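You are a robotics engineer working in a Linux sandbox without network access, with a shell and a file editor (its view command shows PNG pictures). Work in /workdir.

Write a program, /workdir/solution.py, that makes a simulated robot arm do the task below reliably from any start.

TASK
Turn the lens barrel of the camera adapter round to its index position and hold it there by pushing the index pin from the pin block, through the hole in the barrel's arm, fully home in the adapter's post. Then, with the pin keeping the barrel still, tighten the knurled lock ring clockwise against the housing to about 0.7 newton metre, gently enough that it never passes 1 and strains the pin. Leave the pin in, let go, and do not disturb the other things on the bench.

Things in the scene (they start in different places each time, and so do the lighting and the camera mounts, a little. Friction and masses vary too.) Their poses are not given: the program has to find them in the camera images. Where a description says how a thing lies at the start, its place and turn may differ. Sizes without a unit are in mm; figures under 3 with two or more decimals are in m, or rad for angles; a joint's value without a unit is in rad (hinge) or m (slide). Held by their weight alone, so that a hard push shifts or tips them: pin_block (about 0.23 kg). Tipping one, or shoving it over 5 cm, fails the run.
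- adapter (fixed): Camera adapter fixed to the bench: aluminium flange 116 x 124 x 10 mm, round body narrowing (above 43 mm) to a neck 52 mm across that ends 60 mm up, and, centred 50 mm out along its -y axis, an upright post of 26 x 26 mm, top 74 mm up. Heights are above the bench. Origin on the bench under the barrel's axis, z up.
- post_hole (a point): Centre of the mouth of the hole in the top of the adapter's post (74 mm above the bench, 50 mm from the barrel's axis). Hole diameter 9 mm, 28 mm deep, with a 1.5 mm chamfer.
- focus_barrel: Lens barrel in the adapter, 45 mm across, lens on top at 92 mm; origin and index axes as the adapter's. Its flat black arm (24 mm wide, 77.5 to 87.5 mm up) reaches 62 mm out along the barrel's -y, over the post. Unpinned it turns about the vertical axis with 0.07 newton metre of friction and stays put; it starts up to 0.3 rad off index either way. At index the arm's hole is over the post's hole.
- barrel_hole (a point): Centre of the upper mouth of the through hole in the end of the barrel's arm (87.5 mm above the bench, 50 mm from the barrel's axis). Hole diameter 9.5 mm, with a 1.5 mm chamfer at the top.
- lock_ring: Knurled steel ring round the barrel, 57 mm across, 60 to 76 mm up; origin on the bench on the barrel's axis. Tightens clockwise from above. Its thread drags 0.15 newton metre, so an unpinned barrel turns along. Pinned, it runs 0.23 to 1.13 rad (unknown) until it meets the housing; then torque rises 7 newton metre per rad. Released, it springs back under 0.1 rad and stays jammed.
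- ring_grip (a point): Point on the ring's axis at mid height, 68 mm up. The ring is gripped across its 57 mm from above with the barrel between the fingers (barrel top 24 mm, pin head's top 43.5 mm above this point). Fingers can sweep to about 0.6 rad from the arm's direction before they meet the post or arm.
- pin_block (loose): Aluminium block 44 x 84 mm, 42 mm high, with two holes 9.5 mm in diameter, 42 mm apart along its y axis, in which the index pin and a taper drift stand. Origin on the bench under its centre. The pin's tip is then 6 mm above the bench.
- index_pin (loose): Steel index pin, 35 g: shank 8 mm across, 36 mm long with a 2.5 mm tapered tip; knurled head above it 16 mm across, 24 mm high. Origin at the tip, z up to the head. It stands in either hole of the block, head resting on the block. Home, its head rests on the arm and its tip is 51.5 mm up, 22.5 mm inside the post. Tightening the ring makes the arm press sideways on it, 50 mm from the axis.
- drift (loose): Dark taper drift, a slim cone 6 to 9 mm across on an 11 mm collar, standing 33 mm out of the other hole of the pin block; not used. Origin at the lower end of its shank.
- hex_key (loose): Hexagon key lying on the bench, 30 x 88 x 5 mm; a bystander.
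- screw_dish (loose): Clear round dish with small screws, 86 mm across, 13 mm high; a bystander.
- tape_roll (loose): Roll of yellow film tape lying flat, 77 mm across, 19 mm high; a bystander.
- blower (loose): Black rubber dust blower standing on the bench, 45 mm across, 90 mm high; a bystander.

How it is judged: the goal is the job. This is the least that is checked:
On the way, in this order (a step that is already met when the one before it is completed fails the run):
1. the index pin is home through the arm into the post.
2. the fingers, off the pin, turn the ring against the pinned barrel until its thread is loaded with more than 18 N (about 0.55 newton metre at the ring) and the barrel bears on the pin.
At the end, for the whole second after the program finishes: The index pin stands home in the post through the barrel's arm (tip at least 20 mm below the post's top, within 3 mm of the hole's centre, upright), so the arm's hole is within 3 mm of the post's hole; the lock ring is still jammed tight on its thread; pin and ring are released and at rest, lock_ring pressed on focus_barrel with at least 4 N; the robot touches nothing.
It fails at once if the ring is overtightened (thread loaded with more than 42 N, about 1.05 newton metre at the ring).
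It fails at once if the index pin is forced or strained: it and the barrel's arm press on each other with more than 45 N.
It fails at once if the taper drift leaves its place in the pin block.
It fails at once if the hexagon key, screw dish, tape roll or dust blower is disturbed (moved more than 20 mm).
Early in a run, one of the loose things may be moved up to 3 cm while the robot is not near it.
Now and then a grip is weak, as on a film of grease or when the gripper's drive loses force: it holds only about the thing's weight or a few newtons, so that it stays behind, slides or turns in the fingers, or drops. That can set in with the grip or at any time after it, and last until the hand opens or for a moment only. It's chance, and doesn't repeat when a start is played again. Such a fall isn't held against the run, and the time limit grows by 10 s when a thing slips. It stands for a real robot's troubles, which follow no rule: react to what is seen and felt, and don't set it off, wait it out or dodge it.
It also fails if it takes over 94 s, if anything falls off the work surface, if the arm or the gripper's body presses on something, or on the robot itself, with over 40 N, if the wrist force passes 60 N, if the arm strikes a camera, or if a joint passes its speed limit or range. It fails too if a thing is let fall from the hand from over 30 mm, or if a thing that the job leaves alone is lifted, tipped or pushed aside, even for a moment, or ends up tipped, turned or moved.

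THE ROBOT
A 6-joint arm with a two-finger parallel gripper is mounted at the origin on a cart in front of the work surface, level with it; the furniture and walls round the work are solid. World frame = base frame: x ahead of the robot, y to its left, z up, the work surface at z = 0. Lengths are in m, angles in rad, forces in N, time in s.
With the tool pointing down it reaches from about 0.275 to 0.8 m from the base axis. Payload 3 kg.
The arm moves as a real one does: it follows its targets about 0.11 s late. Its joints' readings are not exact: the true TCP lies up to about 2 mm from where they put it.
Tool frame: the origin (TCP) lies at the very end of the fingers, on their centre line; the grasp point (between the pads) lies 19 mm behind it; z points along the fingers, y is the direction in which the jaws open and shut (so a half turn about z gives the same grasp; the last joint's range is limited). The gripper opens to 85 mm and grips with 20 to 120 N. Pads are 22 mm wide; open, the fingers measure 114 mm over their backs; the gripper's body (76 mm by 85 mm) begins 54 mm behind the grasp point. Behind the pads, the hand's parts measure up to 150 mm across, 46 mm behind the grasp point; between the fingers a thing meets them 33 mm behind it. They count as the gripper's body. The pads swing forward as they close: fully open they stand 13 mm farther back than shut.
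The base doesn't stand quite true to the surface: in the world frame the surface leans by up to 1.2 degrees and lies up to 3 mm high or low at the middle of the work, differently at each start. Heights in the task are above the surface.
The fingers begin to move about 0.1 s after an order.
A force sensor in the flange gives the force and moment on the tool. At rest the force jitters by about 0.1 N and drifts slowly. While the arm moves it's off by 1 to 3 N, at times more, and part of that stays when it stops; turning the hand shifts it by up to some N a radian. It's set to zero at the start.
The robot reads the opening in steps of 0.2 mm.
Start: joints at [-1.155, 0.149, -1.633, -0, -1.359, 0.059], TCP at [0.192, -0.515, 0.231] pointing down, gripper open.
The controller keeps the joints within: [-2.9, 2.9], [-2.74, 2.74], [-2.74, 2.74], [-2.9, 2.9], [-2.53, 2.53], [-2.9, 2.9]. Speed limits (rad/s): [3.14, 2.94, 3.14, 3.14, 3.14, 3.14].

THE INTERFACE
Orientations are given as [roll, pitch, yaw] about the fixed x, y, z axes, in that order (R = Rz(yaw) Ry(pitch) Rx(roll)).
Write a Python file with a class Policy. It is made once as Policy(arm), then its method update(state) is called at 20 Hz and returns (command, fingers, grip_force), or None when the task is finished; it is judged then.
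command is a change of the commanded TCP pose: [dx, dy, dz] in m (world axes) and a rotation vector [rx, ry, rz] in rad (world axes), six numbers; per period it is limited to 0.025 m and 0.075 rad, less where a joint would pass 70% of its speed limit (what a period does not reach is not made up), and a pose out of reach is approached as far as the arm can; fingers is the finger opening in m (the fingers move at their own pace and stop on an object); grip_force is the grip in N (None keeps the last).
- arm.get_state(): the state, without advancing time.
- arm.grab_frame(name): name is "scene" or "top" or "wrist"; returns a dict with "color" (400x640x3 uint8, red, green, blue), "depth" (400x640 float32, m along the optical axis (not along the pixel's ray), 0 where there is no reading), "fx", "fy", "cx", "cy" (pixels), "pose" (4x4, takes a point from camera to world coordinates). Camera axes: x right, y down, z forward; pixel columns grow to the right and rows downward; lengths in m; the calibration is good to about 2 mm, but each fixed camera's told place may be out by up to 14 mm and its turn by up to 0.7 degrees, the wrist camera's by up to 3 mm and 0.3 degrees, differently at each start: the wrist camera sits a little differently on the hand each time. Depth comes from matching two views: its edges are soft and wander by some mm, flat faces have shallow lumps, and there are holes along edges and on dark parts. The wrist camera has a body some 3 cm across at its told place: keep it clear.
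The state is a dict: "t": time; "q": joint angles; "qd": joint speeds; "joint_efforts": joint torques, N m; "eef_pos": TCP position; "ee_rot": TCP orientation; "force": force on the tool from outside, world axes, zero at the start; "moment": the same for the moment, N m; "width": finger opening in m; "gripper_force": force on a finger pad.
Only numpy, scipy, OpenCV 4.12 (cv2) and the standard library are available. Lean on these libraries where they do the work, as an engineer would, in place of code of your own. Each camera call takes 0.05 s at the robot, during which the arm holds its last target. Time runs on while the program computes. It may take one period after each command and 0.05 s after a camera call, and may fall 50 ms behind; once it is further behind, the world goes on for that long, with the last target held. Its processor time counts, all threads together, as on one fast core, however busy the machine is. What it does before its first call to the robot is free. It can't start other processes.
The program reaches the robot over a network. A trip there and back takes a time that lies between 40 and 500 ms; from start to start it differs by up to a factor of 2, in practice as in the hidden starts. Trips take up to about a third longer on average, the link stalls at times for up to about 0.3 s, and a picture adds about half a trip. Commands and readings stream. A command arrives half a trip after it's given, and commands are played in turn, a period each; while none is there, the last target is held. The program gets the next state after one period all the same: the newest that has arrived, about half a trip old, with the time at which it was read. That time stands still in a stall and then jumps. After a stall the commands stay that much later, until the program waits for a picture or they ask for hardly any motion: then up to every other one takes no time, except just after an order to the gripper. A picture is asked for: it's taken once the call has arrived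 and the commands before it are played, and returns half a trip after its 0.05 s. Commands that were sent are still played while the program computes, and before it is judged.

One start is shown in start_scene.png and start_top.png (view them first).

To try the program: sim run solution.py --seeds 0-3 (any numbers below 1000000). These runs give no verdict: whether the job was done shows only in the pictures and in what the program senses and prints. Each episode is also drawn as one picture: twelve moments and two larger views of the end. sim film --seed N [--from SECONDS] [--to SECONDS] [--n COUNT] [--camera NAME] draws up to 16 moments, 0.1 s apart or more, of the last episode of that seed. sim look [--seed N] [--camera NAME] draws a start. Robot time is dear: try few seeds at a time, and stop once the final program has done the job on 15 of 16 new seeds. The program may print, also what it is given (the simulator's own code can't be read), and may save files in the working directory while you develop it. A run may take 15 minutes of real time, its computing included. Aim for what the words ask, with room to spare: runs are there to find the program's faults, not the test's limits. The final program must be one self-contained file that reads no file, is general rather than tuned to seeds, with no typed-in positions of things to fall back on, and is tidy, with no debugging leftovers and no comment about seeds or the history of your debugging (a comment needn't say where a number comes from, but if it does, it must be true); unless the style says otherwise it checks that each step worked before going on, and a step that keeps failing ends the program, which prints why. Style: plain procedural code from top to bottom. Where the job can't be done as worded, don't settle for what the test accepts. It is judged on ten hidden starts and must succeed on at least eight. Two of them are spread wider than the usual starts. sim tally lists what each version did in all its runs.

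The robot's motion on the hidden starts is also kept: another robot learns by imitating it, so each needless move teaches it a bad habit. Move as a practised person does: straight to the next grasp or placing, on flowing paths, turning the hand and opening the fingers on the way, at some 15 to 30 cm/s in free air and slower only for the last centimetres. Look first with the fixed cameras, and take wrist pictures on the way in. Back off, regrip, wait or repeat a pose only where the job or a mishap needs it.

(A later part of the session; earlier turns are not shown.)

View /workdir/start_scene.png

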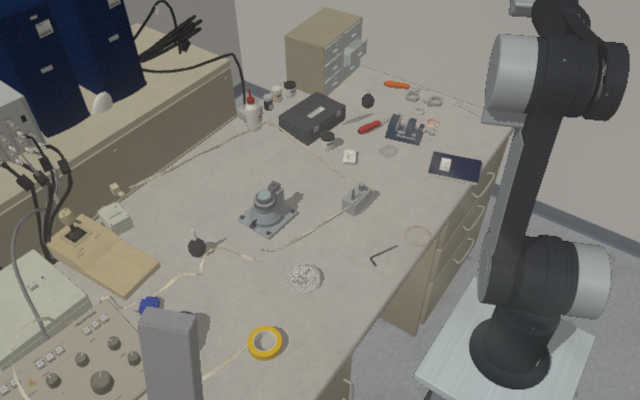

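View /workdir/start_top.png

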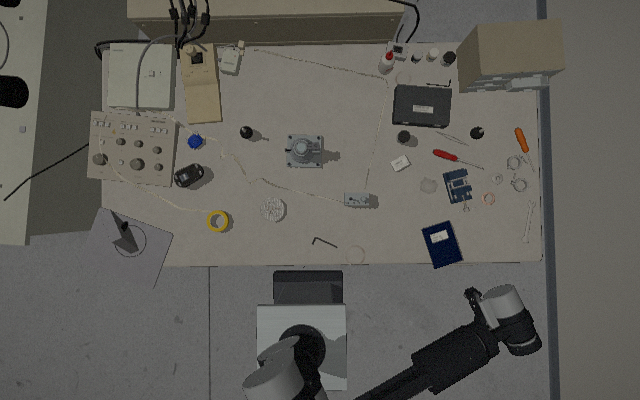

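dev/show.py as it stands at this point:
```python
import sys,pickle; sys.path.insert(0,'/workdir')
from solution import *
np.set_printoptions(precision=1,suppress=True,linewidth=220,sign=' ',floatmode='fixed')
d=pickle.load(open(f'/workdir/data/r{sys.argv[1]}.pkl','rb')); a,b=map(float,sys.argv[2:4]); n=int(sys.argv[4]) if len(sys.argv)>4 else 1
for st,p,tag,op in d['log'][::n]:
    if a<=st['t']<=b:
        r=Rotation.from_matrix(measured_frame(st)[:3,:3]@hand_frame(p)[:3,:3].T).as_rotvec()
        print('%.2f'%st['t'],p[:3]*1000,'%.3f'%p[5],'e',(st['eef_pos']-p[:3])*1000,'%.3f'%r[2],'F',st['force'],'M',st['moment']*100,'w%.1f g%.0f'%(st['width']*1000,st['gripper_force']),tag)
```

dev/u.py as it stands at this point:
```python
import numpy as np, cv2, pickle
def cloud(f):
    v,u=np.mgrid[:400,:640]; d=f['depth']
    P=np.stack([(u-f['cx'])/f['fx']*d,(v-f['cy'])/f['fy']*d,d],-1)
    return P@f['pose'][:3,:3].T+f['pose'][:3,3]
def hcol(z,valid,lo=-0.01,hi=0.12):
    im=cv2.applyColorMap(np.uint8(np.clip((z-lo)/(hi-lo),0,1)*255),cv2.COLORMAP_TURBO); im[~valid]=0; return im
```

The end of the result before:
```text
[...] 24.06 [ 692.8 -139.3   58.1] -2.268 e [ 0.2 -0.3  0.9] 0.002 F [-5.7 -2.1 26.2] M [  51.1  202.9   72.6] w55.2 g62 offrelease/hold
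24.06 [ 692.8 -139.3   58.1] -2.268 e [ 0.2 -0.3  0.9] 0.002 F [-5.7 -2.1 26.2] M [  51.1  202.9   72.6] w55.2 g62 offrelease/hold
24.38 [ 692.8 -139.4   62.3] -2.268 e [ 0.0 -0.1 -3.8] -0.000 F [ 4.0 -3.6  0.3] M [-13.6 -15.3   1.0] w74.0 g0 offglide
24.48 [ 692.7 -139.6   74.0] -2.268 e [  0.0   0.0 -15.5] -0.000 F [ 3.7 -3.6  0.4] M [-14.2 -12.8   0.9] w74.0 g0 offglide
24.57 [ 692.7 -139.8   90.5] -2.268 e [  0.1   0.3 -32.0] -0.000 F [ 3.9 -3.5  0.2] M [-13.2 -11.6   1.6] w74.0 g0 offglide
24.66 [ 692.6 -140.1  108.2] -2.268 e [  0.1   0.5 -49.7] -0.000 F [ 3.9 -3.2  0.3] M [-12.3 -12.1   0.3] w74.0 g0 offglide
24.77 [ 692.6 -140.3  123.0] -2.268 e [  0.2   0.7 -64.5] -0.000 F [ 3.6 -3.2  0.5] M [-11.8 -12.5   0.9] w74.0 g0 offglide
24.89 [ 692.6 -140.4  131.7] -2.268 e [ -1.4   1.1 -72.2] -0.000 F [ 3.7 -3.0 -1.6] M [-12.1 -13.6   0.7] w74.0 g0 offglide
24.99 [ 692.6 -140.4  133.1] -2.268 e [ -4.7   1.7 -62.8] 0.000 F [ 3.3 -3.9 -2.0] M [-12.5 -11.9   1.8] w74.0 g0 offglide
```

```bash
cd /workdir; python3 dev/show.py 1 3.3 13 3 | cut -c1-170;  python3 dev/show.py 1 15 26 5| cut -c1-170; cat > dev/pics.py <<'E'
import sys,pickle,cv2,numpy as np
sys.path.insert(0,'/workdir/dev')
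from u import *
rows=[]
for k in sys.argv[1:]:
    d=pickle.load(open(f'/workdir/data/r{k}.pkl','rb')); P=[f for f in d['pics'] if f['name']=='wrist']
    f=P[1]
    c=lambda im:cv2.resize(im[150:300,210:360],None,fx=3.4,fy=3.4,interpolation=cv2.INTER_CUBIC)
    c2=lambda im:cv2.resize(im[120:370,170:420],(510,510),interpolation=cv2.INTER_CUBIC)
    g=lambda f:np.uint8(255*(f['color'][...,::-1]/255.)**0.7)
    rows.append(np.hstack([c(g(f)),c(hcol(f['depth'],f['depth']>0,0.12,0.26)),c2(g(P[2])),c2(g(P[-1]))]))
cv2.imwrite('/workdir/pics/z.png',np.vstack(rows))
E
python3 dev/pics.py 0 1
```

View /workdir/pics/z.png

View /workdir/pics/film_11_0.png

```text
3.42 [ 552.1 -294.5   85.5] -1.767 e [-0.6 34.6 56.6] 0.006 F [-0.6  0.9  0.6] M [ 1.4 -0.6 -2.1] w36.1 g0 descendglide
3.56 [ 552.6 -300.8   67.9] -1.767 e [-0.8 30.3 55.3] 0.004 F [-2.1  0.0  0.4] M [ 0.9  1.5 -2.9] w36.1 g0 descendglide
3.69 [ 552.5 -301.0   56.1] -1.767 e [  0.1  17.4  44.4] 0.001 F [-1.9 -0.9 -0.9] M [-1.2  0.6 -1.5] w36.1 g0 descendglide
3.83 [ 552.3 -301.0   49.1] -1.767 e [  0.4   5.7  30.7] 0.000 F [-1.8 -0.5 -0.4] M [-2.2 -1.1 -2.9] w36.1 g0 descendglide
4.01 [ 552.3 -301.0   48.9] -1.767 e [ 1.4 -0.2 14.6] -0.001 F [-2.2  0.3 -0.5] M [-0.9 -0.5 -1.8] w36.1 g0 closehold
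4.14 [ 552.3 -301.0   48.9] -1.767 e [ 3.8 -1.7  8.2] -0.000 F [-1.2  0.2  0.5] M [ 0.1 -1.1 -3.2] w36.1 g0 closeclose/hold
4.30 [ 552.3 -301.0   48.9] -1.767 e [ 1.8 -0.8  2.3] 0.000 F [-1.9  0.2  0.2] M [ 0.5  0.5 -2.6] w36.1 g0 closeclose/hold
4.46 [ 552.3 -301.0   48.9] -1.767 e [ 1.0 -0.5  1.3] 0.000 F [-2.2 -0.5 -0.2] M [-0.1  0.6 -2.8] w27.7 g0 closeclose/hold
4.61 [ 552.4 -301.0   53.1] -1.767 e [ 0.7 -0.4 -3.1] 0.000 F [-1.2  0.3  5.0] M [  8.5 -13.0  -3.5] w14.5 g31 carryglide
4.76 [ 552.7 -301.1   73.3] -1.767 e [  0.4  -0.3 -23.3] 0.000 F [-1.0  0.1  4.9] M [  9.4 -12.4  -3.0] w14.5 g31 carryglide
4.91 [ 553.2 -301.1  103.1] -1.767 e [ -0.1  -0.3 -53.1] 0.000 F [-1.3  0.3  4.9] M [ 10.3 -12.4  -1.9] w14.5 g31 carryglide
5.06 [ 555.7 -298.0  131.5] -1.757 e [ -5.7  -2.0 -78.5] -0.010 F [-1.5 -0.6 -2.3] M [ -6.2 -11.9  -2.2] w14.5 g30 carryglide
5.21 [ 567.0 -280.4  149.1] -1.701 e [-17.9 -19.2 -69.8] -0.067 F [-0.9  0.1 -1.0] M [-0.4 -1.7 -1.1] w14.5 g30 carryglide
5.36 [ 586.0 -250.4  153.1] -1.605 e [-34.5 -50.3 -41.5] -0.161 F [-1.4 -1.0 -0.6] M [ 0.0 -1.1 -2.0] w14.5 g30 carryglide
5.51 [ 609.4 -213.3  156.3] -1.486 e [-53.7 -83.1 -19.4] -0.258 F [-2.1 -1.2 -0.0] M [-7.1  4.8 -1.9] w14.5 g30 carryglide
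5.63 [ 633.3 -175.4  159.5] -1.364 e [ -64.0 -102.3  -10.2] -0.318 F [-0.9 -0.5 -0.4] M [-3.5  1.7 -1.0] w14.5 g30 carryglide
5.79 [ 653.4 -143.5  162.1] -1.262 e [ -61.1 -100.0   -3.1] -0.309 F [-1.2 -0.0 -0.5] M [-1.8  1.4 -2.2] w14.5 g30 carryglide
5.96 [ 666.3 -123.0  163.9] -1.196 e [-47.4 -78.8  -0.5] -0.241 F [-1.5 -0.5 -1.2] M [ 1.6  1.0 -1.8] w14.5 g30 carryglide
6.10 [ 669.9 -117.3  164.4] -1.178 e [-29.3 -50.6   1.9] -0.150 F [-0.7  0.8 -1.1] M [ 4.4 -1.0 -1.8] w14.5 g30 carryglide
6.73 [ 673.2 -122.8  158.1] -1.178 e [-3.5  4.6  7.1] -0.000 F [ 0.7  0.4 -0.2] M [ 0.0 -1.8  1.5] w14.5 g30 enterglide
6.84 [ 680.2 -134.5  144.7] -1.178 e [-10.4  16.4  20.4] -0.000 F [ 0.7  0.6 -0.5] M [-0.1 -0.6  1.9] w14.5 g30 enterglide
7.03 [ 685.0 -142.5  134.0] -1.178 e [-13.9  24.3  28.8] 0.004 F [ 0.3  0.2  0.5] M [-1.7  0.7  1.5] w14.5 g30 enterglide
7.17 [ 685.2 -143.0  129.5] -1.178 e [-8.0 18.3 22.0] 0.008 F [-0.3  1.2 -0.3] M [ 1.6 -1.6 -0.4] w14.5 g30 enterglide
7.31 [ 685.2 -142.9  124.9] -1.178 e [-2.2  6.7 13.7] 0.004 F [-0.1  0.4  0.3] M [-3.5 -2.7 -0.8] w14.5 g30 enterglide
7.45 [ 685.1 -142.9  121.7] -1.178 e [-0.4  0.7  9.3] 0.000 F [-0.4  0.9 -1.0] M [-0.5 -0.1 -1.9] w14.5 g30 enterglide
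7.62 [ 684.8 -143.1  121.1] -1.178 e [ 2.7 -0.2  8.8] 0.000 F [ 0.6  0.8 -0.7] M [ 0.9 -1.4  1.1] w14.5 g30 swingglide
7.76 [ 681.5 -144.8  121.2] -1.178 e [ 6.8  1.3  6.6] 0.000 F [ 0.4 -0.4  4.2] M [-8.2 26.4  0.9] w14.5 g30 swingglide
7.92 [ 678.2 -146.2  121.2] -1.178 e [ 8.1  3.1  1.9] 0.000 F [-0.1 -0.1 -0.3] M [ 2.5  2.3  0.5] w14.5 g30 swingglide
8.08 [ 677.9 -146.4  121.0] -1.178 e [ 5.9  2.6 -1.5] 0.001 F [ 2.2  1.7  0.8] M [ 20.0 -38.3   1.2] w14.5 g30 pushglide
8.19 [ 677.8 -146.4  119.9] -1.178 e [ 2.1  1.4 -3.7] 0.000 F [ 2.1  1.5 -0.8] M [  4.2 -33.1   2.0] w14.5 g30 pushglide
8.37 [ 677.8 -146.4  118.0] -1.178 e [-0.4 -0.2  1.2] -0.001 F [ 0.7  0.4  0.0] M [  8.8 -21.7   0.4] w14.5 g30 pushglide
8.51 [ 677.8 -146.3  115.3] -1.178 e [-0.0 -0.3  5.4] -0.000 F [ 0.2  0.6 -0.4] M [ 3.2 -1.4 -0.3] w14.5 g30 pushglide
8.68 [ 677.7 -146.3  112.1] -1.178 e [ 0.2 -0.3  7.7] -0.000 F [-0.1  0.5 -0.4] M [-0.7 -1.2  0.2] w14.5 g30 pushglide
8.82 [ 677.6 -146.3  108.6] -1.178 e [ 0.5 -0.4 10.2] -0.000 F [-0.2  0.5 -0.1] M [-0.4 -0.0 -0.1] w14.5 g30 pushglide
8.97 [ 677.6 -146.3  105.1] -1.178 e [ 0.9 -0.4 12.4] -0.000 F [-0.5  1.1 -0.6] M [ 3.8  1.3  0.0] w14.5 g30 pushglide
9.12 [ 677.5 -146.3  101.8] -1.178 e [ 1.1 -0.5 13.2] -0.000 F [-0.7  0.5  0.6] M [ 6.7  8.0 -0.6] w14.5 g30 pushglide
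9.28 [ 677.5 -146.3   99.0] -1.178 e [ 0.6 -0.4 10.2] -0.000 F [-0.4  1.4 -1.1] M [ 5.7  2.8  0.2] w14.5 g30 pushglide
9.43 [ 677.4 -146.3   96.9] -1.178 e [ 0.3 -0.3  7.7] -0.000 F [ 0.1  0.3 -0.8] M [ 1.0 -0.9 -0.5] w14.5 g30 pushglide
9.57 [ 677.4 -146.3   95.6] -1.178 e [ 0.2 -0.3  5.6] -0.000 F [ 0.7  1.1  0.5] M [-0.6 -0.6  1.2] w14.5 g30 pushglide
9.69 [ 677.4 -146.3   95.2] -1.178 e [ 0.2 -0.3  3.9] -0.000 F [ 1.2  1.0  0.3] M [ 0.0 -1.3  1.8] w14.5 g30 pushglide
9.87 [ 677.4 -146.3   95.2] -1.178 e [ 0.1 -0.3  1.7] -0.000 F [-0.2  0.1 -0.4] M [-0.4  0.2 -0.0] w14.5 g30 seathold
10.02 [ 677.4 -146.3   95.2] -1.178 e [ 0.1 -0.3  0.7] -0.000 F [-0.2  0.5 -0.8] M [ 0.9 -1.0 -0.8] w14.5 g30 seathold
10.18 [ 677.4 -146.3   95.2] -1.178 e [ 0.1 -0.3  0.6] -0.000 F [ 0.0  0.2 -0.2] M [-0.7 -1.6 -0.1] w14.5 g30 seathold
10.32 [ 677.4 -146.3   95.2] -1.178 e [ 0.1 -0.3  0.6] -0.000 F [ 0.1  0.2 -0.2] M [-0.7 -0.9  0.3] w14.5 g30 seatglide
10.47 [ 677.4 -146.3   95.1] -1.178 e [ 0.1 -0.3  0.7] -0.000 F [ 0.1  0.2 -0.5] M [-0.2 -1.4  0.9] w14.5 g30 seatglide
10.60 [ 677.4 -146.3   94.8] -1.178 e [ 0.1 -0.3  1.0] -0.000 F [ 0.3 -0.0 -0.3] M [ 0.4 -1.6  0.0] w14.5 g30 seatglide
10.78 [ 677.4 -146.3   94.4] -1.178 e [ 0.1 -0.3  1.4] -0.000 F [ 0.2  0.0 -0.5] M [-0.9  0.1 -0.1] w14.5 g30 seatglide
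10.93 [ 677.4 -146.3   93.9] -1.178 e [ 0.1 -0.3  1.8] -0.000 F [ 0.0 -0.1 -0.4] M [ 0.8 -0.7  1.0] w14.5 g30 seatglide
11.07 [ 677.4 -146.3   93.4] -1.178 e [ 0.5 -0.4  2.4] -0.000 F [ 0.0  0.7 -0.4] M [  7.0  10.3   1.2] w14.5 g30 seatglide
11.23 [ 677.4 -146.3   92.8] -1.178 e [-0.1 -0.3  1.6] -0.000 F [ 0.0 -0.3 -0.3] M [-0.3 -1.1  0.7] w14.5 g30 seatglide
11.37 [ 677.3 -146.3   92.1] -1.178 e [-0.1 -0.3  1.6] -0.000 F [ 0.7 -0.0 -0.3] M [-0.1 -1.1 -0.2] w14.5 g30 seatglide
11.52 [ 677.3 -146.3   91.4] -1.178 e [ 0.0 -0.3  2.1] -0.000 F [ 0.9 -0.2 -0.0] M [-0.0 -1.6  1.5] w14.5 g30 seatglide
11.68 [ 677.3 -146.3   90.7] -1.178 e [ 0.1 -0.3  2.6] -0.000 F [ 0.3 -0.1  2.9] M [  2.3  10.6   1.3] w14.5 g31 seatglide
11.82 [ 677.3 -146.3   90.0] -1.178 e [ 0.4 -0.4  3.2] -0.000 F [-1.0  0.2  7.0] M [  5.1  29.9   1.3] w14.5 g31 seatglide
11.97 [ 677.3 -146.3   89.3] -1.178 e [ 0.6 -0.4  3.7] -0.000 F [-2.0  0.7 11.0] M [ 17.8  51.0   2.1] w14.5 g31 seatglide
12.12 [ 677.3 -146.3   88.7] -1.178 e [ 0.7 -0.4  4.3] -0.000 F [-2.7  1.2 14.9] M [ 27.4  69.1   1.6] w14.5 g32 seatglide
12.26 [ 677.3 -146.3   88.2] -1.178 e [ 0.8 -0.4  4.7] -0.000 F [-3.8  2.0 18.4] M [ 35.4  90.1   1.4] w14.5 g32 seatglide
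12.43 [ 677.3 -146.3   87.9] -1.178 e [ 0.9 -0.4  5.0] -0.000 F [-5.0  2.2 22.4] M [  44.2  113.7    1.1] w14.5 g32 seathold
12.57 [ 677.3 -146.3   87.9] -1.178 e [ 1.0 -0.5  4.9] -0.000 F [-6.0  2.8 25.7] M [  50.1  133.0    1.5] w14.5 g33 seathold
12.73 [ 677.3 -146.3   87.9] -1.178 e [ 1.1 -0.5  4.9] -0.000 F [-6.9  3.2 28.2] M [  54.3  149.1    2.6] w14.5 g33 seathold
12.88 [ 677.3 -146.3   87.9] -1.178 e [ 1.1 -0.5  4.9] -0.000 F [-6.8  3.2 28.1] M [  55.7  151.5    1.6] w14.5 g33 seathold
15.04 [660.0 -99.4 115.2] -0.482 e [ 0.2 -1.3  9.5] 0.003 F [ 1.5  2.1 -0.1] M [ 1.9 -1.1  3.2] w74.0 g0 ringglide
15.28 [659.6 -99.3  87.1] -0.496 e [ 0.9 -0.7 36.7] 0.018 F [ 1.2  2.4 -0.4] M [ 2.3 -1.3  4.9] w74.0 g0 ringglide
15.53 [659.2 -99.2  60.8] -0.508 e [ 2.3 -0.7 48.3] 0.022 F [ 1.5  3.1  0.4] M [ 1.6 -1.7  6.1] w74.0 g0 ringglide
15.78 [659.1 -99.2  54.9] -0.511 e [-0.0 -0.5 21.1] 0.011 F [ 1.3  2.5 -1.3] M [ 2.2 -1.3  4.2] w74.0 g0 ringhold
16.04 [659.1 -99.2  54.9] -0.511 e [-0.1 -0.5  2.4] 0.002 F [ 0.9  2.2 -0.3] M [ 0.8 -1.5  4.0] w74.0 g0 ringhold
16.27 [659.1 -99.2  54.9] -0.511 e [-0.0 -0.5  0.4] 0.001 F [ 1.6  2.1  0.4] M [ 1.5 -2.1  4.3] w74.0 g0 ringclose/hold
16.54 [659.1 -99.2  54.9] -0.511 e [-0.0 -0.5  0.4] 0.000 F [ 1.4  2.0  0.5] M [ 0.8 -3.1  3.8] w72.5 g0 ringclose/hold
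16.79 [659.1 -99.2  54.9] -0.571 e [ 0.2 -0.3  0.7] 0.061 F [-1.5  3.4 25.1] M [38.3 49.1 -1.0] w55.1 g64 turn
17.03 [659.1 -99.2  54.9] -0.621 e [ 0.2 -0.3  0.7] 0.099 F [-0.8  3.1 25.5] M [ 32.0  48.8  12.5] w55.1 g64 turn
17.28 [659.1 -99.2  54.9] -0.682 e [ 0.2 -0.3  0.7] 0.078 F [-0.7  3.0 25.1] M [ 28.4  46.3  21.8] w55.1 g63 turn
17.54 [659.1 -99.2  54.9] -0.721 e [ 0.2 -0.3  0.7] 0.077 F [-1.4  3.3 24.8] M [ 26.3  47.6  22.3] w55.1 g63 turn
17.76 [659.1 -99.2  54.9] -0.771 e [ 0.2 -0.3  0.7] 0.079 F [-1.3  3.7 24.6] M [ 26.2  48.8  20.9] w55.1 g63 turn
18.03 [659.1 -99.2  54.9] -0.825 e [ 0.2 -0.3  0.7] 0.079 F [-1.6  3.1 24.7] M [ 23.5  49.9  21.2] w55.1 g63 turn
18.29 [659.1 -99.2  54.9] -0.871 e [ 0.2 -0.3  0.7] 0.078 F [-0.9  1.9 24.5] M [ 20.6  49.9  21.9] w55.1 g63 turn
18.54 [659.1 -99.2  54.9] -0.929 e [ 0.2 -0.3  0.7] 0.082 F [-1.8  2.3 24.9] M [ 19.4  51.4  18.8] w55.1 g63 turn
18.79 [659.1 -99.2  54.9] -0.975 e [ 0.2 -0.3  0.7] 0.079 F [-1.6  1.8 24.4] M [ 18.9  51.9  21.2] w55.1 g63 turn
19.04 [659.1 -99.2  54.9] -1.025 e [ 0.2 -0.3  0.7] 0.081 F [-1.6  0.9 24.4] M [ 17.0  54.3  20.0] w55.1 g63 turn
19.28 [659.1 -99.2  54.9] -1.077 e [ 0.2 -0.3  0.7] 0.079 F [-1.1  1.5 24.3] M [ 15.1  54.3  21.4] w55.1 g63 turn
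19.52 [659.1 -99.2  54.9] -1.125 e [ 0.2 -0.3  0.7] 0.081 F [-2.2  0.4 24.1] M [ 14.4  55.6  19.5] w55.1 g63 turn
19.79 [659.1 -99.2  54.9] -1.181 e [ 0.2 -0.3  0.7] 0.083 F [-2.3  0.5 24.5] M [ 12.0  58.6  18.6] w55.1 g63 turn
20.04 [659.1 -99.2  54.9] -1.236 e [ 0.2 -0.3  0.7] 0.083 F [-3.1  0.9 24.8] M [ 10.8  59.8  18.5] w55.1 g63 turn
20.29 [659.1 -99.2  54.9] -1.285 e [ 0.2 -0.3  0.7] 0.082 F [-2.8  1.0 24.2] M [ 11.5  61.0  18.9] w55.1 g63 turn
20.55 [659.1 -99.2  54.9] -1.342 e [ 0.2 -0.3  0.7] 0.083 F [-2.4  0.3 25.3] M [  8.0  61.5  18.7] w55.1 g63 turn
20.79 [659.1 -99.2  54.9] -1.391 e [ 0.2 -0.3  0.7] 0.084 F [-3.5  0.5 25.7] M [  7.9  64.7  17.5] w55.1 g64 turn
21.05 [659.1 -99.2  54.9] -1.446 e [ 0.2 -0.3  0.7] 0.082 F [-3.2  0.3 24.9] M [ 10.1  65.3  19.3] w55.1 g63 turn
21.29 [659.1 -99.2  54.9] -1.480 e [ 0.2 -0.3  0.7] 0.068 F [-2.3  2.3 24.8] M [ 28.0  55.0  28.8] w55.1 g64 turn
21.54 [659.1 -99.2  54.9] -1.511 e [ 0.2 -0.3  0.7] 0.054 F [-1.4  2.7 24.8] M [ 40.5  44.2  38.0] w55.1 g63 turn
21.79 [659.1 -99.2  54.9] -1.534 e [ 0.2 -0.2  0.7] 0.040 F [-0.2  3.6 24.2] M [ 55.5  33.5  47.6] w55.1 g63 turn
22.04 [659.1 -99.2  54.9] -1.554 e [ 0.3 -0.2  0.7] 0.035 F [-0.5  3.4 23.8] M [ 61.3  26.3  50.9] w55.1 g63 turn
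22.30 [659.1 -99.2  54.9] -1.572 e [ 0.3 -0.2  0.7] 0.028 F [  0.1   3.7  24.5] M [ 69.9  17.5  55.9] w55.1 g63 turn
22.53 [659.1 -99.2  54.9] -1.580 e [ 0.3 -0.2  0.7] 0.023 F [  0.0   4.3  24.4] M [ 74.2  12.3  58.9] w55.1 g63 turn
22.78 [659.1 -99.2  54.9] -1.589 e [ 0.3 -0.2  0.7] 0.017 F [  0.8   4.5  24.4] M [ 79.9   7.1  63.2] w55.1 g63 turn
23.05 [659.1 -99.2  54.9] -1.599 e [ 0.3 -0.2  0.7] 0.016 F [  0.5   5.6  24.1] M [ 83.1   2.5  64.2] w55.1 g63 turn
23.29 [659.1 -99.2  54.9] -1.603 e [ 0.3 -0.2  0.7] 0.012 F [  1.3   5.1  24.4] M [85.8 -0.5 66.4] w55.1 g63 turn
23.54 [659.1 -99.2  54.9] -1.609 e [ 0.3 -0.2  0.7] 0.011 F [  1.3   5.4  24.2] M [88.3 -1.7 67.4] w55.1 g63 turn
23.79 [659.1 -99.2  54.9] -1.611 e [ 0.3 -0.2  0.7] 0.009 F [  1.6   5.1  23.9] M [91.4 -3.9 69.0] w55.1 g63 turn
24.03 [659.1 -99.2  54.9] -1.615 e [ 0.3 -0.2  0.7] 0.008 F [  2.0   5.1  23.5] M [91.4 -7.2 70.2] w55.1 g63 turnhold
24.26 [659.1 -99.2  54.9] -1.615 e [ 0.3 -0.2  0.7] 0.006 F [  1.5   5.1  23.6] M [92.1 -7.6 70.4] w55.1 g63 turnhold
24.53 [659.1 -99.2  54.9] -1.615 e [ 0.3 -0.2  0.7] 0.003 F [  1.2   5.3  23.5] M [93.5 -7.5 70.5] w55.1 g63 offrelease/hold
24.79 [659.1 -99.2  54.9] -1.615 e [ 0.3 -0.2  0.7] 0.003 F [  1.5   5.3  23.5] M [94.6 -8.0 70.5] w55.1 g63 offrelease/hold
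25.04 [659.3 -99.2  64.1] -1.615 e [-0.1 -0.3 -8.9] 0.000 F [-0.5 -0.6  0.3] M [-2.5 -2.7 -1.0] w73.8 g0 offglide
25.29 [659.9 -99.3 104.9] -1.615 e [ -0.7  -0.2 -49.8] 0.001 F [-0.2  0.3  0.2] M [ 0.3 -0.4 -0.8] w74.0 g0 offglide
25.54 [660.3 -99.4 129.9] -1.615 e [ -5.0   0.7 -55.3] -0.000 F [-1.2 -0.4 -2.3] M [ 0.5 -0.2 -1.2] w74.0 g0 offglide
```

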